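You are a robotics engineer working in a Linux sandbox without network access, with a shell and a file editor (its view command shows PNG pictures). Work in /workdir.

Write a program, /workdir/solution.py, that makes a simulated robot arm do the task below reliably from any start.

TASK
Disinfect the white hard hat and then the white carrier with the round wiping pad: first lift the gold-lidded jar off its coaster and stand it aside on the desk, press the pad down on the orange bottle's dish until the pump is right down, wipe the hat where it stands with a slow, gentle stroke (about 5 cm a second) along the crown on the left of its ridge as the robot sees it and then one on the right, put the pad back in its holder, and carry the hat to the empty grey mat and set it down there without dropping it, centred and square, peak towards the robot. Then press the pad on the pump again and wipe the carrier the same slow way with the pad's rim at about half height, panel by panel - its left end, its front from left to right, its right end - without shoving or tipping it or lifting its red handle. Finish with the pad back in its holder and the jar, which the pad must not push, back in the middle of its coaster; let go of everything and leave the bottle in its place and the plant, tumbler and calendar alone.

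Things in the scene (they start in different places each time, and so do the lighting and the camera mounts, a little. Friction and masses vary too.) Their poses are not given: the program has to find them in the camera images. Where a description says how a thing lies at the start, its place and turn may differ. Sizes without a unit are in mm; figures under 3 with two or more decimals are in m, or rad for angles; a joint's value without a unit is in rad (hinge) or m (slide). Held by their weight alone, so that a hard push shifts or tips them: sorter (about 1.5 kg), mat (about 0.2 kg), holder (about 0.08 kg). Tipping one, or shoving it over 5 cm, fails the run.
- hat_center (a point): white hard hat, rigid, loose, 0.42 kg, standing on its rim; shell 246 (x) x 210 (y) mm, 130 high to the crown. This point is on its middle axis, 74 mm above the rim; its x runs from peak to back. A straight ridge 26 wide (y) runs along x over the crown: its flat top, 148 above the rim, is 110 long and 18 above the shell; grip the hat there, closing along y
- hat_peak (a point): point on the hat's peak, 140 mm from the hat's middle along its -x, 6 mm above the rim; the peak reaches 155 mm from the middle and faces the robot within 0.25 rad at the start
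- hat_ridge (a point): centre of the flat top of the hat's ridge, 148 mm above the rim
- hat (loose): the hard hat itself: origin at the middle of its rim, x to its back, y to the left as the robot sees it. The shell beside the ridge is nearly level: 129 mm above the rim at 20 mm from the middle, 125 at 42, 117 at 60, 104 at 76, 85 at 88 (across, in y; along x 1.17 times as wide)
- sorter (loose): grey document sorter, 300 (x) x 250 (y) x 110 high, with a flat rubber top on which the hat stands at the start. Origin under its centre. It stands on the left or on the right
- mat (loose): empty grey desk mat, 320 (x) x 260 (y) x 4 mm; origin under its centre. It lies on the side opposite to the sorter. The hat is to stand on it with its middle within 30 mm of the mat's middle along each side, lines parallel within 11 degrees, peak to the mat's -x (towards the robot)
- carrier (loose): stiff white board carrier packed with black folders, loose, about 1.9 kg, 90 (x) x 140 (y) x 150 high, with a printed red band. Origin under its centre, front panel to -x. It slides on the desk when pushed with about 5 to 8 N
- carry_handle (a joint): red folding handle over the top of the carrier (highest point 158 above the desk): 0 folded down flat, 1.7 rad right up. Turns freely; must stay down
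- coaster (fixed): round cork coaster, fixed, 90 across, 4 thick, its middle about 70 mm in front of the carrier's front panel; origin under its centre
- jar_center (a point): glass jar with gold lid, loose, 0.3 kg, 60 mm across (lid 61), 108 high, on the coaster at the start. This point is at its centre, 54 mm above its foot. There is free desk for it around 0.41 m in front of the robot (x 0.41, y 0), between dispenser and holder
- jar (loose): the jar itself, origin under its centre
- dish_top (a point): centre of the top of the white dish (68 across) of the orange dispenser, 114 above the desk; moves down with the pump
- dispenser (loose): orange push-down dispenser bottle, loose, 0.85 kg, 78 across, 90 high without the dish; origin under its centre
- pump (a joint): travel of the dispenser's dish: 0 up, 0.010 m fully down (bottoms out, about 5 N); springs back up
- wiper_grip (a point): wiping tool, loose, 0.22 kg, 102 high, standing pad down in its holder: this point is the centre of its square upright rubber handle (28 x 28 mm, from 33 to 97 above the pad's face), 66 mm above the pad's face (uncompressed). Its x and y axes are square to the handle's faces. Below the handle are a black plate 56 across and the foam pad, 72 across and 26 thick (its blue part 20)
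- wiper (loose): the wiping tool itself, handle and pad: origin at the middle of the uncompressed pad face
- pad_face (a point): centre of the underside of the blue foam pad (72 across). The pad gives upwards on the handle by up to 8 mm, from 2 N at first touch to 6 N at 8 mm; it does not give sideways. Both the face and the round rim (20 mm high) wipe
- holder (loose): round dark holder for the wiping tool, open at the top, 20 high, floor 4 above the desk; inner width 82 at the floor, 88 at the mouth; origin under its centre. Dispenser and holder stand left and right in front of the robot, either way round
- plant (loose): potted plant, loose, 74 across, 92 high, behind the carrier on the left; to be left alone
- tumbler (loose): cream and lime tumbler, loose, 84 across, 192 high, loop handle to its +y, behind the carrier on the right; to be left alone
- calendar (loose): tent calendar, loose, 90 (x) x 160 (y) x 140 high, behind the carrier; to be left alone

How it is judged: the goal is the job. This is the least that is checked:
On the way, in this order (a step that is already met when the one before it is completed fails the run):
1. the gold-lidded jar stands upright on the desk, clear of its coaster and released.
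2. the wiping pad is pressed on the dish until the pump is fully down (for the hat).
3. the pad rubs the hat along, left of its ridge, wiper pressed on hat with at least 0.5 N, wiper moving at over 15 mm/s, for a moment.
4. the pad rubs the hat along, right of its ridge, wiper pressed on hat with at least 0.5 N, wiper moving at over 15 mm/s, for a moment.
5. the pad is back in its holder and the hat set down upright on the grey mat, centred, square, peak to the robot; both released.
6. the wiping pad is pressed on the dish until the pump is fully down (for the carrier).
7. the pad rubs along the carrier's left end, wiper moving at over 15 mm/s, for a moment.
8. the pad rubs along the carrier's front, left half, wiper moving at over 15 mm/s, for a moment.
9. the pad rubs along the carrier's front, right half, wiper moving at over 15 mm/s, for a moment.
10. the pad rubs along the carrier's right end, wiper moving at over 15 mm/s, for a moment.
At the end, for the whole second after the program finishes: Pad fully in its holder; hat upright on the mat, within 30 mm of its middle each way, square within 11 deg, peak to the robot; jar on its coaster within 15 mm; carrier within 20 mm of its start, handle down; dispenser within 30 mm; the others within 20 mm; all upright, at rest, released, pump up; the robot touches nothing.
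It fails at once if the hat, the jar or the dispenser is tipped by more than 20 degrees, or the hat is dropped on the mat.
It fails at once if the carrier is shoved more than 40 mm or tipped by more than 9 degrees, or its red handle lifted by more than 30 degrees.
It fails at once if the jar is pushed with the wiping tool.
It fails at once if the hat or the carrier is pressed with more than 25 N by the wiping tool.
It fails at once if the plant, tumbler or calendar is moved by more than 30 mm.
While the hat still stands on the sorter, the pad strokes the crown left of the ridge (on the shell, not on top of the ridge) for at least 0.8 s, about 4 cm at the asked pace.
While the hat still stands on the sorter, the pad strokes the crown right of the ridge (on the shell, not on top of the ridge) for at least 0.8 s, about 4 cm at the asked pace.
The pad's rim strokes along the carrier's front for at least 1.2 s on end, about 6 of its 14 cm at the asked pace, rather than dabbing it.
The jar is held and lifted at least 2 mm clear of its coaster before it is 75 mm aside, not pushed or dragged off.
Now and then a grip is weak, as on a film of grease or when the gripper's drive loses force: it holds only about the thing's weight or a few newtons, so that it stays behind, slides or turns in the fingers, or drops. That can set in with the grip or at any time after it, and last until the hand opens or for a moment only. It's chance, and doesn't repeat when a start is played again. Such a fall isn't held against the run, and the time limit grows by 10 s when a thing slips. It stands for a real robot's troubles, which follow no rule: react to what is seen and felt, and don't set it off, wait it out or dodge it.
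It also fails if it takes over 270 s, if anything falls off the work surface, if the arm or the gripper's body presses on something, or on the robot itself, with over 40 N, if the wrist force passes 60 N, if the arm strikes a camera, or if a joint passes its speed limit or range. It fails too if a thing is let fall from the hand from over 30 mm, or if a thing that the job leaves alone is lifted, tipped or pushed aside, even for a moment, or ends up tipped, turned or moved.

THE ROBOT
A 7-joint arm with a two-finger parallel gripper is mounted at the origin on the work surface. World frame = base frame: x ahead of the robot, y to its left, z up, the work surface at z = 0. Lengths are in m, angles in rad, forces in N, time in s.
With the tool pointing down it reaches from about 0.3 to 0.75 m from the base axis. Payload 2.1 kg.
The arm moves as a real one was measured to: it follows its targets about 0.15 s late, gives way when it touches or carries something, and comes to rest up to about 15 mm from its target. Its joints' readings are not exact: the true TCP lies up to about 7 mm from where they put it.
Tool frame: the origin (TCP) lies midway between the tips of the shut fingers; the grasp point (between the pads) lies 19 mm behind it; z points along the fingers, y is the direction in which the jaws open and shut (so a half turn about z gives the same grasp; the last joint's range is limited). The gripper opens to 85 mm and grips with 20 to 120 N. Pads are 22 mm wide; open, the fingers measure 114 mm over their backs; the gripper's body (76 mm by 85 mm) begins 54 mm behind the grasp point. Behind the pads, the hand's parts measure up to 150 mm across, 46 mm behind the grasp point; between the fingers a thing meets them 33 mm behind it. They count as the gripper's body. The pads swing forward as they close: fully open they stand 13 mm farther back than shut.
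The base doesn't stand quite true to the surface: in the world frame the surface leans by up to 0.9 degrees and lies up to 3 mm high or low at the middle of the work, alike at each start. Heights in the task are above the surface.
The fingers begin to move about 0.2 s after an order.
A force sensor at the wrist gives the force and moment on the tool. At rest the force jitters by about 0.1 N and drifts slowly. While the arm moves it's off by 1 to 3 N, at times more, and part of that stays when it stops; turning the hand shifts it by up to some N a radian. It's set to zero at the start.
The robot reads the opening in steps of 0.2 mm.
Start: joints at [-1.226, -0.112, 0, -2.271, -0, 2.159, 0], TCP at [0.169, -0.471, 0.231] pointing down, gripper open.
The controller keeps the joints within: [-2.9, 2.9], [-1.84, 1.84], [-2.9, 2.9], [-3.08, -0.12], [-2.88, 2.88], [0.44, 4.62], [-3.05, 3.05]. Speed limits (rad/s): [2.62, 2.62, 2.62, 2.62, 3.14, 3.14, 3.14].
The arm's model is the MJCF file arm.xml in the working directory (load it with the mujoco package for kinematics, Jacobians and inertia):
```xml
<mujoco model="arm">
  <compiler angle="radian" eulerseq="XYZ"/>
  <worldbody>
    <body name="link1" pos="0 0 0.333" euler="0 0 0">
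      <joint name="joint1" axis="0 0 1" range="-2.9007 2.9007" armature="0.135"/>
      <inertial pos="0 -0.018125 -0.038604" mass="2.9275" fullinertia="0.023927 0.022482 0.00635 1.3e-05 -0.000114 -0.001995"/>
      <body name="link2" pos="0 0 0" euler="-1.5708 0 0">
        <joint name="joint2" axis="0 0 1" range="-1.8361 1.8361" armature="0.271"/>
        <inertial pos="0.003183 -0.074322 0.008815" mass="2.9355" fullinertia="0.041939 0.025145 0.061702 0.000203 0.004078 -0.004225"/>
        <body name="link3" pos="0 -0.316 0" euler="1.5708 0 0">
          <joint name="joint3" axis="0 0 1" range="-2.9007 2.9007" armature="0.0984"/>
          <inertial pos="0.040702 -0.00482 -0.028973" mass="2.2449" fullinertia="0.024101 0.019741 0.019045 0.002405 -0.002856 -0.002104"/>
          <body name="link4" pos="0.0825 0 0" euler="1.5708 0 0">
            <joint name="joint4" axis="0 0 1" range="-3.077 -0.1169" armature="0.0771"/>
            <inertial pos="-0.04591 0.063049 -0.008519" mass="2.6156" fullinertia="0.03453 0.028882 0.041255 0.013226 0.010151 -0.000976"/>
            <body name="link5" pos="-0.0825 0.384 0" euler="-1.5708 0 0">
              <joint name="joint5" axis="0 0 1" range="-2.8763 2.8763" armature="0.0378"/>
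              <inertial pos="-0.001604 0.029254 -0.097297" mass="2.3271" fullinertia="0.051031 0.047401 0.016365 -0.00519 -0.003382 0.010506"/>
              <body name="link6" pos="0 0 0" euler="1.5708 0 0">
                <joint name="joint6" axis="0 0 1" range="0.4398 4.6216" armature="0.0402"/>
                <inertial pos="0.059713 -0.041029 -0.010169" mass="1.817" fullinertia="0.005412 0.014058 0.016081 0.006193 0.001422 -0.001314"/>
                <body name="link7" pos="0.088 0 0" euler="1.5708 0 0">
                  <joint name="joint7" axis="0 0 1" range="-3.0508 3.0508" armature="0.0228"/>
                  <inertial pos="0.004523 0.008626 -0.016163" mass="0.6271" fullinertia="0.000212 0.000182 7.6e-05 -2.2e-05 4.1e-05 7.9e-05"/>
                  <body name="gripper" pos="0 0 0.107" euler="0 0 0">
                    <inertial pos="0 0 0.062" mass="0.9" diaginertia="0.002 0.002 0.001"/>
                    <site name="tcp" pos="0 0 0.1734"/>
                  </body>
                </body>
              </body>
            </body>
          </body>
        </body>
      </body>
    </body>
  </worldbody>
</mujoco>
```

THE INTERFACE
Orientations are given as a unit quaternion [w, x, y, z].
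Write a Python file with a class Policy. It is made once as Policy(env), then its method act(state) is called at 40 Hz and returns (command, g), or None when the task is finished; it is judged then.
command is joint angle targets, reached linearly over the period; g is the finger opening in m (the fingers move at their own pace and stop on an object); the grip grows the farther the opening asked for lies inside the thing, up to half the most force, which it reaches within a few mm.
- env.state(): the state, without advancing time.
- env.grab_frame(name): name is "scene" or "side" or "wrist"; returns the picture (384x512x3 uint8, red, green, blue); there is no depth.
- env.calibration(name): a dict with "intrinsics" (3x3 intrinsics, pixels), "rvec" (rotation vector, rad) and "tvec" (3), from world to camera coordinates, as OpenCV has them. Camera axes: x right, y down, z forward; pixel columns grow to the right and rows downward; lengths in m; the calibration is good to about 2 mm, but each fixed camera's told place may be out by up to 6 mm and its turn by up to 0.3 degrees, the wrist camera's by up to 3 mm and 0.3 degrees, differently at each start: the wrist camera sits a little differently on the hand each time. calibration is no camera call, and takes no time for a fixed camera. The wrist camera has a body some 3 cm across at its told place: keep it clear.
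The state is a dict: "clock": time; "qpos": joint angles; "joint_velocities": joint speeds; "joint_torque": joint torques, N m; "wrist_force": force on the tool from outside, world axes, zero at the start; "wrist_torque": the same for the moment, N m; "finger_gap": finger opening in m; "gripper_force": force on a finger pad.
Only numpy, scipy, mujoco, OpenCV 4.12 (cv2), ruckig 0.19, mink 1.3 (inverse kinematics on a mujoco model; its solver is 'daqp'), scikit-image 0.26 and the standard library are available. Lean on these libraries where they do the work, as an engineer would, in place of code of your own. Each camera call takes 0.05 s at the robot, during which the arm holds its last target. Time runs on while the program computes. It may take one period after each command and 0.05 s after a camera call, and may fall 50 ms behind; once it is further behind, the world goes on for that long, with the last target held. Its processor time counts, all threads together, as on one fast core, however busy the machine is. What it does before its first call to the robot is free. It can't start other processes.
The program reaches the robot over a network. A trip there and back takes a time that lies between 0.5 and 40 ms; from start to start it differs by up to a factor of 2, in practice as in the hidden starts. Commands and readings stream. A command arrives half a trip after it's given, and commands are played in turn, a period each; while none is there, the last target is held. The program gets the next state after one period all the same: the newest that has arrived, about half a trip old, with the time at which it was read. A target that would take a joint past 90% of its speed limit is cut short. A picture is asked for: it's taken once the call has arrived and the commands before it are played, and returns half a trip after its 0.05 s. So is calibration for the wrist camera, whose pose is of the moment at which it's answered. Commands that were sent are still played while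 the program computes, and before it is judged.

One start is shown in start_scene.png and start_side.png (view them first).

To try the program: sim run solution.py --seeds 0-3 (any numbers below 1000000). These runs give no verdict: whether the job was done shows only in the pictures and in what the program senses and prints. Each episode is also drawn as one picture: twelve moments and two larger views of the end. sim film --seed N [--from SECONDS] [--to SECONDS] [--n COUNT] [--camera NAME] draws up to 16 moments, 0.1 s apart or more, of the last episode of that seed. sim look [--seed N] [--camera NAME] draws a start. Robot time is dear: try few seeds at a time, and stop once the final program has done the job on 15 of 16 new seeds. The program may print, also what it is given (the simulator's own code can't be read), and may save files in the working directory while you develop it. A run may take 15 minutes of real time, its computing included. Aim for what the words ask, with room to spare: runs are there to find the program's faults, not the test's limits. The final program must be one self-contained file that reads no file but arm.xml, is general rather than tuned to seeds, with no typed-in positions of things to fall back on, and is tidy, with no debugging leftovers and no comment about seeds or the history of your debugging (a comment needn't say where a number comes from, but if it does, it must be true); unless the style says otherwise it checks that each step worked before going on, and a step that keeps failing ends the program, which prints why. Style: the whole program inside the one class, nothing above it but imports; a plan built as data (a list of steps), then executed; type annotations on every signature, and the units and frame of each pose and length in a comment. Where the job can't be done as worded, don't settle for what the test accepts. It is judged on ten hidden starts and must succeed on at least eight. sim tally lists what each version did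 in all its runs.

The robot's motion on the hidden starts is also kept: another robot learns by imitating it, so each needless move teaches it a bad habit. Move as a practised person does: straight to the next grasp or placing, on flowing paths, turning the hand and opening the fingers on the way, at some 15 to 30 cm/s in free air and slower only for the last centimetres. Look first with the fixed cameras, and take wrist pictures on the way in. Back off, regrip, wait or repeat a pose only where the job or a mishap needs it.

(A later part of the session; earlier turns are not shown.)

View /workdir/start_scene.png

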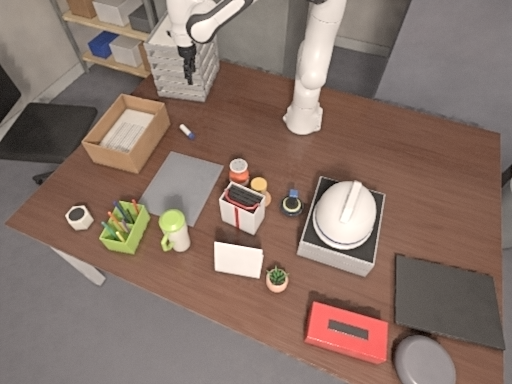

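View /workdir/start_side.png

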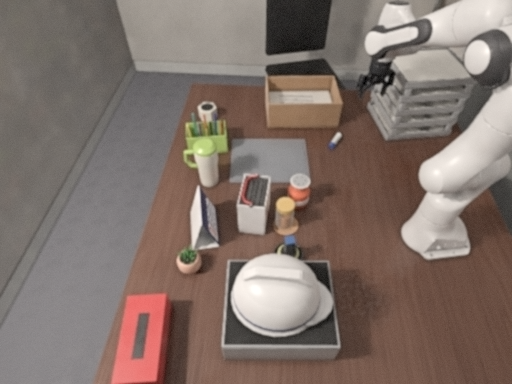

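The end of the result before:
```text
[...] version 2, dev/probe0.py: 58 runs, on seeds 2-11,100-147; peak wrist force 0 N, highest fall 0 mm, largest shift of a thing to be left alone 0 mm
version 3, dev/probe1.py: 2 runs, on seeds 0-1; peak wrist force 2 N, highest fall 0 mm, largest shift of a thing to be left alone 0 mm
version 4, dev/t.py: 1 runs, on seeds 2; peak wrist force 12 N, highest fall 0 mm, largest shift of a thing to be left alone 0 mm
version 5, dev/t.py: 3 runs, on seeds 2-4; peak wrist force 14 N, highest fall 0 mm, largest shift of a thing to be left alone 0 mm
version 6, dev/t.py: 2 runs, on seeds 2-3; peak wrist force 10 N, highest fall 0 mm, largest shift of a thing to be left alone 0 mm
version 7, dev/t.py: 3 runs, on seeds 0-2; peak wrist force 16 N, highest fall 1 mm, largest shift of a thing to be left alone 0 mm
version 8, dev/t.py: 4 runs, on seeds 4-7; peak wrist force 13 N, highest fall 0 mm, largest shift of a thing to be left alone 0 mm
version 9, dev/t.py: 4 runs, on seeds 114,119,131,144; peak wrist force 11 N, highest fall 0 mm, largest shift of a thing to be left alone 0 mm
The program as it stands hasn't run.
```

```bash
cd /workdir && cat -n solution.py | sed -n 247,284p; cat -n solution.py | sed -n 519,790p
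```

```bash
cd /workdir && cat -n solution.py | sed -n 790,1035p; cat dev/u.py
```

View /workdir/start_scene.png

```text
   247	
   248	    def note_grip(self, pose: np.ndarray) -> None:
   249	        """Notes how the thing sits in the hand, given its pose (world) now."""
   250	        position, rotation = self.tcp()
   251	        self.in_hand, self.lean = rotation.T @ (pose[:3] - position), pose[4] - self.target[4]
   252	
   253	    def sight_wiper(self, view: View) -> np.ndarray | None:
   254	        """The held wiper's pose (world) in a wrist picture, allowing for its having slid or turned in the fingers."""
   255	        expected = self.held_pose()
   256	        position, rotation = self.tcp()
   257	        pivot = position - 0.019 * rotation[:, 2]  # m, world: the grasp point
   258	        origin = self.rotation(expected).T @ (expected[:3] - pivot)
   259	        guesses = []
   260	        for turn, slide in itertools.product(np.linspace(-0.6, 0.6, 31), np.linspace(-0.016, 0.032, 25)):
   261	            guess = expected + (0, 0, 0, 0, turn)
   262	            guess[:3] = pivot + self.rotation(guess) @ (origin - (0, 0, slide))
   263	            guesses.append(guess)
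   264	        scores = self.contrast('wiper', view, expected, np.array(guesses), 2.5)
   265	        for guess in (expected, guesses[scores.argmax()]):
   266	            pose, quality = self.fit('wiper', [view], guess, 0.01, 0.1)
   267	            if quality > (0.65 if guess is expected else 0.4):
   268	                return pose
   269	        return None
   270	
   271	    def check_wiper(self, view: View) -> None:
   272	        """Makes sure that the wiper has neither slid nor turned in the fingers."""
   273	        pose, expected = self.sight_wiper(view), self.held_pose()
   274	        self.check(pose is not None, 'the wiper is not to be seen in the hand')
   275	        slide, turn = (pose - expected)[[2, 4]]
   276	        self.check(abs(slide) < 0.008 and abs(turn) < 0.10, f'the wiper has slipped in the fingers ({slide:.3f} m, {turn:.2f} rad)')
   277	        self.note_grip(np.r_[pose[:2], expected[2:]])
   278	
   279	    def hand_for(self, point: np.ndarray, yaw: float) -> np.ndarray:
   280	        """The hand pose (world) that holds the thing upright with its origin at a point (m, world)."""
   281	        hand = self.pose(point, yaw, -self.lean if abs(self.lean) > 0.10 else 0.0)
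   282	        hand[:3] -= self.tool_rotation(hand) @ self.in_hand
   283	        return hand
   284	
   519	        pose = self.held_pose()
   520	        if np.linalg.norm((rest - pose)[:2]) < 0.005:
   521	            hand = self.hand_for(rest[:3], pose[3])
   522	        else:
   523	            hand = self.hand_for(rest[:3], rest[3])
   524	            yield from self.travel(hand + 0.024 * self.UP)
   525	        if self.goal()[2] - hand[2] > 0.005:
   526	            yield from self.lower(hand, 0.008, 1.35 * self.GRIPS[name].weight)
   527	        yield from self.let_go(rest[2])
   528	
   529	    def find_again(self, name: str) -> Motion:
   530	        """Looks for a thing that may have moved: first from where the hand is, then from higher up."""
   531	        self.opening = max(self.opening, self.GRIPS[name].opening)
   532	        yield from self.await_fingers()
   533	        if self.spot_loose(name, [(yield from self.look())], 0.02):
   534	            return
   535	        yield from self.travel(self.pose([*self.poses[name][:2], 0.36 if name == 'hat' else 0.30], self.target[3]))
   536	        self.check(self.spot_loose(name, [(yield from self.look())], 0.20), f'the {name} is not to be found standing upright')
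   537	
   538	    def spot_loose(self, name: str, views: list[View], reach: float) -> bool:
   539	        """Searches within a reach (m) for a thing standing on the desk or the sorter; returns whether it was found."""
   540	        cue, height, size = self.MARKS[name]
   541	        last, finds = self.poses[name], []
   542	        levels = [last[2]] if reach < 0.05 else [self.poses['holder'][2] + 0.002, self.poses['sorter'][2] + self.SORTER_TOP]
   543	        for level in levels:
   544	            guess = self.pose([*last[:2], level], last[3])
   545	            if reach > 0.05:
   546	                guess[:2] = self.spot(views, cue, level + height, size, (last[0] - reach, last[0] + reach), (last[1] - reach, last[1] + reach))
   547	            wide = name == 'hat' and reach > 0.05
   548	            turns = np.linspace(-0.75, 0.75, 11) if wide or name == 'wiper' else (0.0,)
   549	            finds.append(self.fit(name, views, self.search(name, views, guess, 0.06 if wide else 0.02, 0.006 if wide else 0.002, turns), 0.003))
   550	        pose, quality = max(finds, key=lambda find: find[1])
   551	        if quality > 0.6:
   552	            self.poses[name] = pose
   553	        return quality > 0.6
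   554	
   555	    # ------------------------------------------------------------------ touch
   556	
   557	    def wrench(self, periods: int = 2) -> np.ndarray:
   558	        """Force (N) and moment (N m) on the tool, world axes, averaged over the last periods."""
   559	        return np.mean(list(self.wrenches)[-periods:], axis=0)
   560	
   561	    def idle_wrench(self) -> np.ndarray:
   562	        """What the sensor (N, N m, world axes) has mostly read during the last second."""
   563	        return np.median(self.wrenches, axis=0)
   564	
   565	    def feel(self, move: np.ndarray, speed: float, met: Callable[[], bool]) -> Motion:
   566	        """Makes a move (hand pose change, world) until met() holds; returns whether it did."""
   567	        self.touching = True
   568	        self.queue(move, self.profile(move, speed))
   569	        while len(self.pending):
   570	            yield self.tick()
   571	            if met():
   572	                self.halt()
   573	                return True
   574	        return False
   575	
   576	    def lower(self, hand: np.ndarray, beyond: float, force: float, speed: float = TOUCH_SPEED) -> Motion:
   577	        """Comes down, ever slower, to a hand pose (world) and at most 'beyond' (m) past it,
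   578	        until the hand is pushed up by a force (N); returns whether it was."""
   579	        idle = self.idle_wrench()[2]
   580	        slow = min(self.goal()[2] - hand[2], 0.005 + 0.5 * speed)  # m, left to the slow move
   581	        brisk = hand + slow * self.UP - self.goal()
   582	        self.queue(brisk, self.profile(brisk, self.NEAR_SPEED - speed))
   583	        return (yield from self.feel(-(slow + beyond) * self.UP, speed, lambda: self.wrench(3)[2] - idle > force))
   584	
   585	    def rub(self, move: np.ndarray, inward: np.ndarray, force: float, measure: Callable[[], float]) -> Motion:
   586	        """Strokes (hand pose change, world) while pressing along 'inward' (the same, 1 m long)
   587	        with a force (N); returns the forces measured on the way."""
   588	        self.queue(move, self.profile(move, self.WIPE_SPEED))
   589	        forces = []
   590	        while len(self.pending):
   591	            forces.append(measure())
   592	            gain = 5.0 if forces[-1] > 0.7 * force else 8.0  # 1/s; quicker when the contact is about to be lost
   593	            self.press = np.clip(self.press + gain * self.PERIOD * (force - forces[-1]) * inward[:3], -10, 10)
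   594	            self.check((self.tcp()[0] - self.target[:3]) @ inward[:3] < 0.011, 'the pad gives way')
   595	            yield self.tick()
   596	        return np.array(forces)
   597	
   598	    def await_fingers(self) -> Motion:
   599	        """Waits until the fingers have reached their opening or stopped on something."""
   600	        gaps: deque[float] = deque(maxlen=4)
   601	        for _ in range(round(1.5 / self.PERIOD)):
   602	            yield self.tick()
   603	            gaps.append(self.state['finger_gap'])
   604	            gripping = self.opening < gaps[-1] and self.state['gripper_force'] > 10 and np.ptp(gaps) < 0.0005
   605	            if gripping or abs(gaps[-1] - self.opening) < 0.005:
   606	                return
   607	
   608	    # ------------------------------------------------------------------ paths
   609	
   610	    def goal(self) -> np.ndarray:
   611	        """The hand pose (world) at which the queued moves end."""
   612	        return self.target + self.pending.sum(axis=0)
   613	
   614	    def profile(self, move: np.ndarray, speed: float) -> np.ndarray:
   615	        """The share of a move (hand pose change) done after each period, at a top speed (m/s)."""
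   616	        length, turn = np.linalg.norm(move[:3]), np.abs(move[3:]).max()
   617	        if length < 1e-4 and turn < 1e-3:
   618	            return np.ones(1)
   619	        linear = np.array([speed, 0.5 if self.held == 'hat' else 0.8, 5.0])  # m/s, m/s^2, m/s^3
   620	        angular = np.array([1.3, 3.5, 20.0])                                 # rad/s, rad/s^2, rad/s^3
   621	        limits = np.minimum(linear / max(length, 1e-4), angular / max(turn, 1e-3))
   622	        request, trajectory = ruckig.InputParameter(1), ruckig.Trajectory(1)
   623	        request.target_position = [1.0]
   624	        request.max_velocity, request.max_acceleration, request.max_jerk = limits[:, None].tolist()
   625	        ruckig.Ruckig(1).calculate(request, trajectory)
   626	        times = np.linspace(0, trajectory.duration, int(np.ceil(trajectory.duration / self.PERIOD)) + 1)
   627	        return np.array([trajectory.at_time(t)[0][0] for t in times[1:]])
   628	
   629	    def queue(self, move: np.ndarray, shares: np.ndarray, delay: int = 0) -> None:
   630	        """Lays a move (hand pose change, world) over those under way, starting after some periods."""
   631	        end = delay + len(shares)
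   632	        self.pending = np.pad(self.pending, ((0, max(0, end - len(self.pending))), (0, 0)))
   633	        self.pending[delay:end] += np.diff(shares, prepend=0)[:, None] * move
   634	
   635	    def play(self, blend: float) -> Motion:
   636	        """Plays the queued moves but for their last 'blend' seconds, which merge with the next move."""
   637	        while len(self.pending) * self.PERIOD > blend:
   638	            yield self.tick()
   639	
   640	    def go(self, hand: np.ndarray, speed: float, blend: float = 0.25) -> Motion:
   641	        """Moves straight to a hand pose (world)."""
   642	        move = hand - self.goal()
   643	        self.queue(move, self.profile(move, speed))
   644	        yield from self.play(blend)
   645	
   646	    def travel(self, hand: np.ndarray, opening: float | None = None) -> Motion:
   647	        """Moves to a hand pose (world) in one arc: rise, crossing and descent overlap as far as there is room."""
   648	        yield from self.play(0.15)
   649	        here = self.goal()
   650	        across = (hand - here) * (1 - self.UP)
   651	        shares = self.profile(across, self.FREE_SPEED)
   652	        floor = self.floor(here + shares[:, None] * across)
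   653	        extent = np.linalg.norm(across[:2]) + 0.06 * np.abs(across[3:]).max()  # m, swept by the fingers
   654	        floor[(shares * extent < 0.003) | ((1 - shares) * extent < 0.003)] = -np.inf
   655	        cruise = max(here[2], hand[2], floor.max())
   656	        rise, fall = (cruise - here[2]) * self.UP, (hand[2] - cruise) * self.UP
   657	        rise_shares, fall_shares = (self.profile(move, self.CLIMB_SPEED) for move in (rise, fall))
   658	
   659	        def clears(start: float, move: np.ndarray, done: np.ndarray, lead: int) -> bool:
   660	            heights = start + move[2] * np.interp(np.arange(len(shares)) + lead, np.arange(len(done)), done)
   661	            return bool(np.all(heights >= floor - 0.001))
   662	
   663	        cross_at = next(n for n in itertools.count() if clears(here[2], rise, rise_shares, n))
   664	        earliest = max(0, len(shares) - len(fall_shares), len(rise_shares) - cross_at - 6)
   665	        fall_at = next(n for n in itertools.count(earliest) if clears(cruise, fall, fall_shares, -n))
   666	        self.queue(rise, rise_shares)
   667	        self.queue(across, shares, cross_at)
   668	        self.queue(fall, fall_shares, cross_at + fall_at)
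   669	        if opening is not None:
   670	            yield from self.wait(cross_at * self.PERIOD)
   671	            self.opening = opening
   672	        yield from self.play(0.3)
   673	
   674	    def floor(self, hands: np.ndarray) -> np.ndarray:
   675	        """For each hand pose (world), the lowest TCP height (m, world) that passes over everything."""
   676	        discs = list(self.HAND_DISCS)
   677	        if self.held:
   678	            discs += [(x, radius, height - self.in_hand[2]) for x, radius, height in self.LOAD_DISCS[self.held]]
   679	        ahead = np.c_[np.cos(hands[:, 3]), np.sin(hands[:, 3])]
   680	        return np.max([self.top_near(name, hands[:, :2] + x * ahead, radius + self.MARGIN)
   681	                       + self.HEADROOM.get((self.held, name), self.MARGIN) - height
   682	                       for name in self.BULK.keys() - {self.held} for x, radius, height in discs], axis=0)
   683	
   684	    def top_near(self, name: str, points: np.ndarray, radius: float) -> np.ndarray:
   685	        """For each point (m, world x and y), how high (m, world) a thing reaches within the radius (m)."""
   686	        pose = self.poses[name]
   687	        own = (points - pose[:2]) @ self.rotation(pose)[:2, :2]
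   688	        tops = np.full(len(points), -np.inf)
   689	        for x, half_x, half_y, rounding, top in self.BULK[name]:
   690	            distance = np.linalg.norm(np.maximum(np.abs(own - (x, 0)) - (half_x, half_y), 0), axis=1) - rounding
   691	            tops = np.where(distance < radius, np.maximum(tops, pose[2] + top), tops)
   692	        return tops
   693	
   694	    def halt(self) -> None:
   695	        self.pending = self.pending[:0]
   696	
   697	    def brake(self) -> Motion:
   698	        """Drops the queued moves and slows down smoothly."""
   699	        self.pending = self.pending[:1] * np.linspace(1, 0, 9)[1:, None] if len(self.pending) else self.pending
   700	        yield from self.play(0.0)
   701	
   702	    def ease_off(self) -> None:
   703	        """Moves the target to where the hand is, so that it stops leaning on what it touches."""
   704	        self.target[:3] = self.tcp()[0]
   705	        self.joint_targets.extend([self.inverse(self.target)] * (self.DEAD_TIME + 1))
   706	        self.speed = np.zeros(7)
   707	
   708	    def wait(self, seconds: float) -> Motion:
   709	        for _ in range(round(seconds / self.PERIOD)):
   710	            yield self.tick()
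   711	
   712	    def settle(self) -> Motion:
   713	        """Plays out the queued moves and lets the arm catch up."""
   714	        yield from self.play(0.0)
   715	        for _ in range(round(0.4 / self.PERIOD)):
   716	            if np.abs(self.state['joint_velocities']).max() < 0.04:
   717	                return
   718	            yield self.tick()
   719	
   720	    def look(self) -> Motion:
   721	        """Comes to rest and returns a wrist picture."""
   722	        yield from self.settle()
   723	        return self.wrist_view()
   724	
   725	    # ------------------------------------------------------------------ the arm
   726	
   727	    def start_up(self) -> None:
   728	        """Takes over the arm where it stands and notes where the wrist camera sits on the hand."""
   729	        calibration = self.env.calibration('wrist')
   730	        told_tcp = np.eye(4)
   731	        told_tcp[:3, 3], told_tcp[:3, :3] = self.forward(self.state['qpos'])
   732	        self.camera = np.linalg.inv(self.extrinsics(calibration) @ told_tcp)
   733	        self.intrinsics = np.asarray(calibration['intrinsics'])
   734	        position, rotation = self.tcp()
   735	        self.target = self.pose(position, np.arctan2(rotation[1, 0], rotation[0, 0]))
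   736	        self.arm.update(self.state['qpos'] + self.JOINT_OFFSET)
   737	        self.ease_off()
   738	
   739	    def forward(self, joints: np.ndarray) -> tuple[np.ndarray, np.ndarray]:
   740	        """Position (m) and rotation of the tool frame in the world at these joint angles."""
   741	        self.data.qpos[:] = joints
   742	        mujoco.mj_kinematics(self.model, self.data)
   743	        return self.data.site('tcp').xpos.copy(), self.data.site('tcp').xmat.reshape(3, 3).copy()
   744	
   745	    def tcp(self) -> tuple[np.ndarray, np.ndarray]:
   746	        """Position (m) and rotation of the tool frame in the world now."""
   747	        return self.forward(self.state['qpos'] + self.JOINT_OFFSET)
   748	
   749	    def inverse(self, hand: np.ndarray) -> np.ndarray:
   750	        """Joint angles for a hand pose (world) close to the last one."""
   751	        rotation = mink.SO3.from_matrix(self.tool_rotation(hand))
   752	        self.tcp_task.set_target(mink.SE3.from_rotation_and_translation(rotation, hand[:3]))
   753	        for _ in range(2):
   754	            self.arm.integrate_inplace(mink.solve_ik(self.arm, [self.tcp_task, self.elbow_task], 1.0, 'daqp', 1e-4), 1.0)
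   755	        return self.arm.q
   756	
   757	    def tick(self) -> Command:
   758	        """Advances the target by a period and leads it by what the servo's damping, friction and load take up."""
   759	        self.watch()
   760	        if len(self.pending):
   761	            self.target, self.pending = self.target + self.pending[0], self.pending[1:]
   762	        joints = self.inverse(self.target)
   763	        speed = (joints - self.joint_targets[-1]) / self.PERIOD
   764	        acceleration = np.clip((speed - self.speed) / self.PERIOD, -8, 8)
   765	        self.speed = speed
   766	        self.joint_targets.append(joints)
   767	        error = self.joint_targets[0] - self.state['qpos'] - self.JOINT_OFFSET
   768	
   769	        self.data.qpos[:] = joints
   770	        mujoco.mj_forward(self.model, self.data)
   771	        jacobian, inertial = np.zeros((6, 7)), np.zeros(7)
   772	        mujoco.mj_jacBody(self.model, self.data, jacobian[:3], jacobian[3:], self.model.body('gripper').id)
   773	        mujoco.mj_mulM(self.model, self.data, inertial, acceleration)
   774	        spring = np.diag(self.JOINT_SPRING) + jacobian.T * self.FLANGE_SPRING @ jacobian
   775	        damper = np.diag(self.JOINT_DAMPER) + jacobian.T * self.FLANGE_DAMPER @ jacobian
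   776	
   777	        full_speed, full_error = (0.001, 0.012) if self.touching else (0.008, 0.003)  # rad/s, rad: for the whole friction
   778	        self.slide += 0.6 * (np.clip(speed / full_speed + error / full_error, -1, 1) - self.slide)
   779	        if not self.touching:
   780	            self.press *= 0.6
   781	            gain = 1.2 / (1 + (np.abs(speed).max() / 0.1) ** 2)  # 1/s
   782	            self.trim = np.clip(self.trim + gain * self.PERIOD * spring @ np.clip(error, -0.005, 0.005), -2, 2)
   783	        torque = damper @ speed + inertial + 0.9 * self.FRICTION * self.slide + self.trim
   784	        pad = (self.FLANGE_TO_TCP + 0.06) * self.tool_rotation(self.target)[:, 2]  # m, world axes, from the flange
   785	        torque += jacobian.T @ np.r_[self.press + (0, 0, self.load + self.SAG), np.cross(pad, self.press)]
   786	        return joints - self.JOINT_OFFSET + np.linalg.solve(spring, torque), self.opening
   787	
   788	    # ------------------------------------------------------------------ geometry
   789	
   790	    @staticmethod
```

```text
   790	    @staticmethod
   791	    def pose(position: Sequence[float], yaw: float = 0.0, pitch: float = 0.0) -> np.ndarray:
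   792	        """A pose (world) at a position (m, world)."""
   793	        return np.array([*position, yaw, pitch], float)
   794	
   795	    @staticmethod
   796	    def rotation(pose: np.ndarray) -> np.ndarray:
   797	        """The rotation from the own frame of a thing at this pose to the world."""
   798	        (cos_y, cos_p), (sin_y, sin_p) = np.cos(pose[3:]), np.sin(pose[3:])
   799	        return np.array([[cos_y * cos_p, -sin_y, cos_y * sin_p], [sin_y * cos_p, cos_y, sin_y * sin_p], [-sin_p, 0, cos_p]])
   800	
   801	    def tool_rotation(self, hand: np.ndarray) -> np.ndarray:
   802	        """The rotation from the tool frame to the world at a hand pose."""
   803	        return self.rotation(hand) * (1, -1, -1)
   804	
   805	    @staticmethod
   806	    def nearest_turn(yaw: float, symmetry: float, wanted: float) -> float:
   807	        """Of the yaws that differ by whole steps of symmetry, the one nearest the wanted one."""
   808	        return yaw + symmetry * round((wanted - yaw) / symmetry)
   809	
   810	    def to_world(self, pose: np.ndarray, points: np.ndarray) -> np.ndarray:
   811	        """Points (m) from the own frame of a thing at this pose into the world."""
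   812	        return points @ self.rotation(pose).T + pose[:3]
   813	
   814	    @staticmethod
   815	    def extrinsics(calibration: dict[str, Any]) -> np.ndarray:
   816	        """4x4 transform (m) from the world to a camera."""
   817	        transform = np.eye(4)
   818	        transform[:3, :3] = Rotation.from_rotvec(np.ravel(calibration['rvec'])).as_matrix()
   819	        transform[:3, 3] = np.ravel(calibration['tvec'])
   820	        return transform
   821	
   822	    @staticmethod
   823	    def box(half_x: float, half_y: float, bottom: float, top: float) -> np.ndarray:
   824	        """Corners (m) of an upright box about the z axis."""
   825	        return np.array(list(itertools.product((-half_x, half_x), (-half_y, half_y), (bottom, top))))
   826	
   827	    @staticmethod
   828	    def lathe(*profile: tuple[float, float]) -> np.ndarray:
   829	        """Points (m) on a solid turned about the z axis from (radius, height) pairs."""
   830	        angles = np.linspace(0, 2 * np.pi, 32, endpoint=False)
   831	        return np.vstack([np.c_[r * np.cos(angles), r * np.sin(angles), np.full(32, z)] for r, z in profile])
   832	
   833	    # ------------------------------------------------------------------ vision
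   834	
   835	    def build_shapes(self) -> dict[str, list[tuple[str, np.ndarray]]]:
   836	        """What is seen of each thing: convex parts (m, own frame), each with the cue in which it stands out."""
   837	        box, lathe = self.box, self.lathe
   838	        shell = lathe((0.020, 0.129), (0.042, 0.125), (0.060, 0.117), (0.076, 0.104), (0.088, 0.085),
   839	                      (0.096, 0.060), (0.099, 0.030), (0.1057, 0.004)) * (1.17, 1, 1)
   840	        peak = np.array([(x, side * y, z) for x, y in ((-0.155, 0), (-0.150, 0.022), (-0.137, 0.041), (-0.118, 0.057), (-0.083, 0.078))
   841	                         for side in (1, -1) for z in (0.001, 0.006)])
   842	        bloom = np.array([1.008, 1.008, 1])  # the white hat looks a little larger than it is
   843	        return {
   844	            'jar': [('gold', lathe((0.0305, 0.094), (0.0305, 0.108)))],
   845	            'wiper': [('blue', box(0.0138, 0.0138, 0.097, 0.102)), ('yellow', lathe((0.033, 0.021), (0.033, 0.026)))],
   846	            'holder': [('grey', lathe((0.043, 0), (0.0455, 0.020)))],
   847	            'coaster': [('cork', lathe((0.045, 0), (0.045, 0.004)))],
   848	            'dispenser': [('white', lathe((0.034, 0.108), (0.034, 0.114)))],
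   849	            'carrier': [('white', box(0.045, 0.070, 0, 0.150)), ('dark', box(0.042, 0.066, 0.149, 0.150))],
   850	            'mat': [('grey', box(0.160, 0.130, 0, 0.004))],
   851	            'sorter': [('dark', box(0.145, 0.120, 0.109, 0.110)), ('grey', box(0.150, 0.125, 0, 0.110))],
   852	            'hat': [('white', shell * bloom), ('white', peak * bloom),
   853	                    ('white', np.r_[box(0.055, 0.013, 0.130, 0.148), box(0.088, 0.013, 0.108, 0.116)])],
   854	            'tumbler': [('green', lathe((0.042, 0.170), (0.042, 0.186), (0.036, 0.192))), ('white', lathe((0.032, 0), (0.039, 0.165)))],
   855	            'calendar': [('grey', np.r_[box(0.045, 0.080, 0, 0.001), box(0.002, 0.080, 0.139, 0.140)])],
   856	        }
   857	
   858	    def fixed_view(self, name: str) -> View:
   859	        calibration = self.env.calibration(name)
   860	        return self.make_view(self.env.grab_frame(name), np.asarray(calibration['intrinsics']), self.extrinsics(calibration))
   861	
   862	    def wrist_view(self) -> View:
   863	        """A wrist picture, with the hand masked out."""
   864	        image = self.env.grab_frame('wrist')
   865	        self.state = self.env.state()
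   866	        tool = np.eye(4)
   867	        tool[:3, 3], tool[:3, :3] = self.tcp()
   868	        view = self.make_view(image, self.intrinsics, np.linalg.inv(tool @ self.camera))
   869	        # The hand's parts, m, tool frame.
   870	        jaw = self.state['finger_gap'] / 2
   871	        back = 7.2 * jaw ** 2  # how far the open fingers stand back
   872	        finger = np.r_[self.box(0.009, 0.005, -0.050, -0.002), self.box(0.015, 0.005, -0.075, -0.052)] + (0, jaw + 0.004, -back)
   873	        knuckle = np.r_[self.box(0.015, 0.010, -0.075, -0.052) + (0, jaw + 0.008, -back), self.box(0.016, 0.025, -0.110, -0.092) + (0, 0.045, 0)]
   874	        parts = [part * (1, side, 1) for part in (finger, knuckle) for side in (1, -1)] + [self.box(0.020, 0.050, -0.110, -0.086)]
   875	        blind = np.zeros(image.shape[:2], np.float32)
   876	        for part in parts:
   877	            pixels = self.project(view, part @ tool[:3, :3].T + tool[:3, 3])
   878	            cv2.fillConvexPoly(blind, cv2.convexHull(pixels.astype(np.int32)), 1.0)
   879	        return view._replace(blind=blind)
   880	
   881	    def make_view(self, image: np.ndarray, intrinsics: np.ndarray, extrinsics: np.ndarray) -> View:
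   882	        level = float(np.median(image[::8, ::8].max(axis=2))) + 5.0
   883	        red, green, blue = cv2.split(cv2.GaussianBlur(image.astype(np.float32) / level, (0, 0), 0.7))
   884	        scale = 3 / (red + green + blue + 0.3)
   885	        cues = {
   886	            'white': np.sqrt(blue),
   887	            'dark': -np.sqrt(blue),
   888	            'grey': np.minimum((blue - red) * scale, 0.06),
   889	            'blue': np.maximum(np.minimum(blue - red, 2 * (green - red)), 0),
   890	            'gold': np.maximum(np.minimum(1.5 * green - 0.5 * red - blue, 4 * (red - green) + 0.1), 0),
   891	            'yellow': np.maximum(np.minimum(green - blue, 3 * green - 2.6 * red), 0),
   892	            'cork': 0.7 * (red + green - 2 * blue),
   893	            'orange': np.maximum(np.minimum(red - green, 4 * (green - blue)) * scale - 0.45, 0),
   894	            'green': np.maximum(np.minimum(green - red, green - blue) * scale, 0),
   895	        }
   896	        return self.View(cues, intrinsics @ extrinsics[:3], np.linalg.inv(extrinsics)[:3, 3], None)
   897	
   898	    @staticmethod
   899	    def project(view: View, points: np.ndarray) -> np.ndarray:
   900	        """Pixels of points (m, world)."""
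   901	        rays = points @ view.matrix[:, :3].T + view.matrix[:, 3]
   902	        return rays[..., :2] / np.maximum(rays[..., 2:], 0.01)
   903	
   904	    @staticmethod
   905	    def sample(image: np.ndarray, pixels: np.ndarray) -> np.ndarray:
   906	        grid = pixels.reshape(-1, pixels.shape[-2], 2).astype(np.float32)
   907	        return cv2.remap(image, grid, None, cv2.INTER_LINEAR, borderMode=cv2.BORDER_REPLICATE).reshape(pixels.shape[:-1])
   908	
   909	    def outline(self, name: str, pose: np.ndarray, view: View, count: int = 48) -> list[tuple[str, np.ndarray, np.ndarray]]:
   910	        """Per part of a thing at a pose (world): cue, visible silhouette points (m, own frame), outward image normals."""
   911	        hulls = []
   912	        for cue, corners in self.shapes[name]:
   913	            pixels = self.project(view, self.to_world(pose, corners)).astype(np.float32)
   914	            order = cv2.convexHull(pixels, returnPoints=False)[:, 0]
   915	            hulls.append((cue, corners[order], pixels[order]))
   916	        parts = []
   917	        for cue, corners, hull in hulls:
   918	            sides = np.roll(hull, -1, axis=0) - hull
   919	            lengths = np.linalg.norm(sides, axis=1) + 1e-6
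   920	            along = np.interp((np.arange(count) + 0.5) / count * lengths.sum(), np.r_[0, np.cumsum(lengths)], np.arange(len(hull) + 1))
   921	            side = along.astype(int)
   922	            points = corners[side] + (along - side)[:, None] * (np.roll(corners, -1, axis=0) - corners)[side]
   923	            normals = (sides / lengths[:, None])[side][:, ::-1] * (1, -1)
   924	            pixels = self.project(view, self.to_world(pose, points))
   925	            seen = np.all((pixels > 4) & (pixels < np.array(view.cues[cue].shape[::-1]) - 5), axis=1)
   926	            if view.blind is not None:
   927	                seen &= self.sample(view.blind, pixels) == 0
   928	            for other_cue, _, other in hulls:
   929	                if other is not hull and other_cue == cue:
   930	                    seen &= np.array([cv2.pointPolygonTest(other, tuple(pixel), False) < 0 for pixel in pixels])
   931	            if seen.any():
   932	                parts.append((cue, points[seen], normals[seen]))
   933	        return parts
   934	
   935	    def spot(self, views: list[View], cue: str, height: float, size: float,
   936	             x_range: Sequence[float], y_range: Sequence[float]) -> np.ndarray:
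   937	        """Where (m, world x and y) in the ranges a patch of this size and height (m) shows a cue best."""
   938	        cell = 0.004  # m
   939	        grid = np.stack(np.meshgrid(np.arange(*x_range, cell), np.arange(*y_range, cell), [height]), axis=-1)[:, :, 0]
   940	        seen = np.array([self.sample(view.cues[cue], self.project(view, grid)) for view in views])
   941	        score = cv2.GaussianBlur(seen.min(axis=0) + 0.2 * seen.max(axis=0), (0, 0), size / 3 / cell)
   942	        return grid[np.unravel_index(score.argmax(), score.shape)][:2]
   943	
   944	    def contrast(self, name: str, view: View, pose: np.ndarray, trials: np.ndarray, width: float) -> np.ndarray:
   945	        """For trial poses near a pose (world), how well the silhouette stands out, 'width' pixels to either side."""
   946	        scores = np.zeros(len(trials))
   947	        rotations = Rotation.from_euler('ZY', trials[:, 3:]).as_matrix()
   948	        for cue, points, normals in self.outline(name, pose, view, 32):
   949	            pixels = self.project(view, points @ rotations.transpose(0, 2, 1) + trials[:, None, :3])
   950	            inside, outside = (self.sample(view.cues[cue], pixels + way * width * normals) for way in (-1, 1))
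   951	            scores += np.clip(inside - outside, -0.1, 0.25).sum(axis=1)
   952	        return scores
   953	
   954	    def search(self, name: str, views: list[View], guess: np.ndarray, reach: float, step: float,
   955	               turns: Sequence[float] = (0.0,)) -> np.ndarray:
   956	        """The pose (world) on a grid (m, rad) about the guess at which the silhouette has the most contrast."""
   957	        ticks = np.arange(-reach, reach + step / 2, step)
   958	        shifts = np.array(list(itertools.product(ticks, ticks, [0], [0], [0])))
   959	        widths = [max(1.5, 0.55 * step * np.linalg.norm(view.matrix[0, :3]) / np.linalg.norm(view.eye - guess[:3])) for view in views]
   960	        poses = [guess + (0, 0, 0, turn, 0) for turn in turns]
   961	        scores = np.array([sum(self.contrast(name, view, pose, pose + shifts, width) for view, width in zip(views, widths)) for pose in poses])
   962	        turn, shift = np.unravel_index(scores.argmax(), scores.shape)
   963	        return poses[turn] + shifts[shift]
   964	
   965	    def fit(self, name: str, views: list[View], guess: np.ndarray, height_spread: float,
   966	            pitch_spread: float = 0.0) -> tuple[np.ndarray, float]:
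   967	        """Snaps a silhouette to the edges near it; returns the pose (world) and the share of the silhouette
   968	        that found an edge. The spreads (m, rad) say how far height and pitch may stray from the guess."""
   969	        pose, quality = guess.copy(), 0.0
   970	        prior = np.diag(0.5 / np.array([0.05, 0.05, height_spread, 0.5, pitch_spread + 1e-5]))
   971	        for reach in (5, 3, 2, 2):  # pixels
   972	            ticks = np.arange(-reach - 1, reach + 1.1, 0.5)
   973	            offsets = ticks[2:-2]
   974	            slopes, gaps, weights = [], [], []
   975	            for view in views:
   976	                for cue, points, normals in self.outline(name, pose, view):
   977	                    pixels = self.project(view, self.to_world(pose, points))
   978	                    line = self.sample(view.cues[cue], pixels[:, None] + ticks[:, None] * normals[:, None])
   979	                    drop = np.maximum(line[:, :-4] - line[:, 4:], 0)
   980	                    peak = offsets[(drop * np.exp(-0.5 * (offsets / reach) ** 2)).argmax(axis=1)]
   981	                    edge = drop ** 2 * (np.abs(offsets - peak[:, None]) <= 1.5) + 1e-12
   982	                    gaps.append(edge @ offsets / edge.sum(axis=1))
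   983	                    weights.append(np.clip(10 * drop.max(axis=1) - 0.25, 0, 1))
   984	                    moved = [self.project(view, self.to_world(pose + nudge, points)) - pixels for nudge in 1e-4 * np.eye(5)]
   985	                    slopes.append((np.array(moved) * normals).sum(axis=2).T / 1e-4)
   986	            if not slopes:
   987	                return guess, 0.0
   988	            slope, gap, weight = np.vstack(slopes), np.hstack(gaps), np.hstack(weights)
   989	            change = np.zeros(5)
   990	            for _ in range(3):
   991	                trust = np.sqrt(weight / (1 + ((gap - slope @ change) / (0.3 * reach)) ** 2))
   992	                change = np.linalg.lstsq(np.r_[slope * trust[:, None], prior], np.r_[gap * trust, prior @ (guess - pose)])[0]
   993	            pose += change
   994	            quality = float(np.mean((weight > 0.3) & (np.abs(gap - slope @ change) < 1.5)))
   995	        return pose, quality
   996	
   997	    def locate(self, name: str, views: list[View], guess: np.ndarray, reach: float, step: float,
   998	               turns: Sequence[float] = (0.0,), least: float = 0.15, height_spread: float = 0.003) -> None:
   999	        """Searches for a thing about a guessed pose (world) and notes its pose."""
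  1000	        pose, quality = self.fit(name, views, self.search(name, views, guess, reach, step, turns), height_spread)
  1001	        self.check(quality > least, f'the {name} is not to be seen')
  1002	        self.poses[name] = pose
  1003	
  1004	    def find_all(self, views: list[View]) -> None:
  1005	        """Finds every thing in the fixed cameras' pictures."""
  1006	        front, middle, behind = (0.30, 0.70), (-0.28, 0.28), (0.66, 0.90)  # m, world: stretches of desk to scan
  1007	        turns = np.linspace(-0.3, 0.3, 7)
  1008	
  1009	        def marked(name: str, level: float, x_range: Sequence[float], y_range: Sequence[float]) -> np.ndarray:
  1010	            cue, height, size = self.MARKS[name]
  1011	            return self.pose([*self.spot(views, cue, level + height, size, x_range, y_range), level])
  1012	
  1013	        for name, level in (('jar', self.BASE), ('wiper', self.BASE), ('dispenser', 0.0)):
  1014	            self.locate(name, views, marked(name, level, front, middle), 0.02, 0.004, least=0.05)
  1015	        self.locate('carrier', views, self.pose([*self.poses['jar'][:2] + (0.115, 0), 0]), 0.054, 0.006, turns)
  1016	        self.locate('hat', views, marked('hat', self.SORTER_TOP, front, (-0.55, 0.55)), 0.06, 0.01, turns)
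  1017	        x, y = self.poses['hat'][:2]
  1018	        self.locate('sorter', views, self.pose([x, y, 0]), 0.048, 0.008, np.linspace(-0.2, 0.2, 9))
  1019	        self.locate('mat', views, self.pose([x, -y, 0]), 0.15, 0.015, turns)
  1020	        self.locate('calendar', views, self.pose([np.mean(behind), 0, 0]), 0.12, 0.012, turns)
  1021	        self.locate('tumbler', views, self.pose([np.mean(behind), -0.2, 0]), 0.12, 0.008)
  1022	        self.poses['plant'] = marked('plant', 0.0, behind, (0.0, 0.35))
  1023	        self.poses['holder'] = self.poses['wiper'] - self.BASE * self.UP
  1024	
  1025	    def refind(self, name: str, view: View, height_spread: float = 0.005, reach: float = 0.018) -> None:
  1026	        """Sharpens a thing's pose with a wrist picture, searching within a reach (m)."""
  1027	        turns = {'wiper': np.linspace(-0.7, 0.7, 9), 'hat': (-0.08, 0, 0.08)}.get(name, (0.0,))
  1028	        self.locate(name, [view], self.poses[name], reach, reach / 6, turns, 0.3, height_spread)
  1029	
  1030	    def sharpen(self, name: str, view: View, limit: float, height_spread: float = 0.0003) -> None:
  1031	        """Improves a pose that is already usable, if the picture shows the thing clearly within a limit (m) of it."""
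  1032	        guess = self.poses[name]
  1033	        pose, quality = self.fit(name, [view], self.search(name, [view], guess, limit, limit / 4), height_spread)
  1034	        if quality > 0.45 and np.linalg.norm((pose - guess)[:2]) < 1.3 * limit:
  1035	            self.poses[name] = pose
import numpy as np, cv2, pickle, mujoco
def cam(c):
    R=cv2.Rodrigues(np.array(c['rvec']))[0]; t=np.array(c['tvec']); return np.array(c['intrinsics']),R,t
def ortho(img,c,z=0,x=(0.2,0.9),y=(-0.6,0.6),res=0.0015):
    K,R,t=cam(c)
    X,Y=np.meshgrid(np.arange(x[1],x[0],-res),np.arange(y[1],y[0],-res),indexing='ij')
    P=np.stack([X,Y,np.full_like(X,z)],-1)@R.T+t
    uv=P@K.T; uv=(uv[...,:2]/uv[...,2:]).astype('f4')
    return cv2.remap(img,uv[...,0],uv[...,1],cv2.INTER_CUBIC)
def save(n,img): cv2.imwrite(n,np.ascontiguousarray(img[...,::-1]))
M=mujoco.MjModel.from_xml_path('/workdir/arm.xml'); D=mujoco.MjData(M)
def fk(q):
    D.qpos[:]=q; mujoco.mj_forward(M,D); return D.site_xpos[0].copy(),D.site_xmat[0].reshape(3,3).copy()
def jac(q):
    fk(q); J=np.zeros((6,7)); mujoco.mj_jacSite(M,D,J[:3],J[3:],0); return J
def plot(name,t,panels,W=1700,H=220,marks=()):
    out=[]; cols=[(220,0,0),(0,150,0),(0,0,230),(200,140,0),(160,0,160),(0,160,160),(80,80,80)]
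    t=np.asarray(t)
    for title,Y in panels:
        Y=np.asarray(Y,float).reshape(len(t),-1); im=np.full((H,W,3),255,'u1'); lo,hi=np.nanmin(Y),np.nanmax(Y)+1e-9
        X=(60+(t-t[0])/(t[-1]-t[0])*(W-70))
        st=10**np.floor(np.log10((hi-lo)/2)); st*= 1 if (hi-lo)/st<9 else 2
        for v in np.arange(np.ceil(lo/st)*st,hi,st):
            y=int(H-10-(v-lo)/(hi-lo)*(H-25)); cv2.line(im,(60,y),(W,y),(215,215,215)); cv2.putText(im,f'{v:.4g}',(2,y+4),0,0.4,(0,0,0))
        for v in np.arange(np.ceil(t[0]),t[-1],max(1,int((t[-1]-t[0])/30))):
            x=int(np.interp(v,t,X)); cv2.line(im,(x,0),(x,H),(225,225,225)); cv2.putText(im,f'{v:.0f}',(x,H-1),0,0.35,(0,0,0))
        for k in range(Y.shape[1]):
            cv2.polylines(im,[np.c_[X,H-10-(np.nan_to_num(Y[:,k],nan=lo)-lo)/(hi-lo)*(H-25)].astype('i4')],False,cols[k%7],1,cv2.LINE_AA)
        cv2.putText(im,title,(70,12),0,0.5,(0,0,0)); out.append(im)
    save(name,np.vstack(out))
def overlay(V,img,view,poses,s=3,count=64):
    im=cv2.resize(img,None,fx=s,fy=s,interpolation=cv2.INTER_CUBIC)
    for n,pose in poses.items():
        if n not in V.shapes: continue
        for cue,pts,nr in V.outline(n,pose,view,count):
            for p in V.project(view,V.place(pose,pts)):
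                cv2.circle(im,tuple(np.round((p+0.5)*s-0.5).astype(int).tolist()),1,(0,255,0),-1)
    return im
np.set_printoptions(precision=3,suppress=True,linewidth=190)
def loadrun(h):
    from solution import Policy
    d=rd(h)
    class Env:
        def grab_frame(s,n): return s.p['img']
        def state(s): return s.p['st']
        def calibration(s,n): return s.p['cal']
    e=Env(); P=Policy(e); P.camera=d['camera'].copy(); P.intrinsics=d['K']; P.place=P.to_world
    def view(i):
        e.p=p=d['pics'][i]; P.state=p['before']; P.held=p['held']; P.in_hand=p['in_hand'][:3].copy(); P.lean=0; P.poses={k:np.r_[v,0][:5] for k,v in p['poses'].items()}; P.target=[l for l in d['log'] if l[0]['clock']<=max(p['st']['clock'],d['log'][0][0]['clock'])][-1][2]
        return P.wrist_view() if p['name']=='wrist' else P.fixed_view(p['name'])
    return d,P,view

import glob,os
def rd(h):
    h=str(h)
    f=open(h if h.endswith('pkl') else max(glob.glob(f'data/r_{h}*.pkl'),key=os.path.getmtime),'rb'); d=dict(log=[],pics=[],notes=[])
    while True:
        try: k,v=pickle.load(f)
        except Exception: break
        d[k].append(v)
    d['camera']=d['pics'][0]['camera']; d['K']=d['pics'][0]['K']; return d
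```

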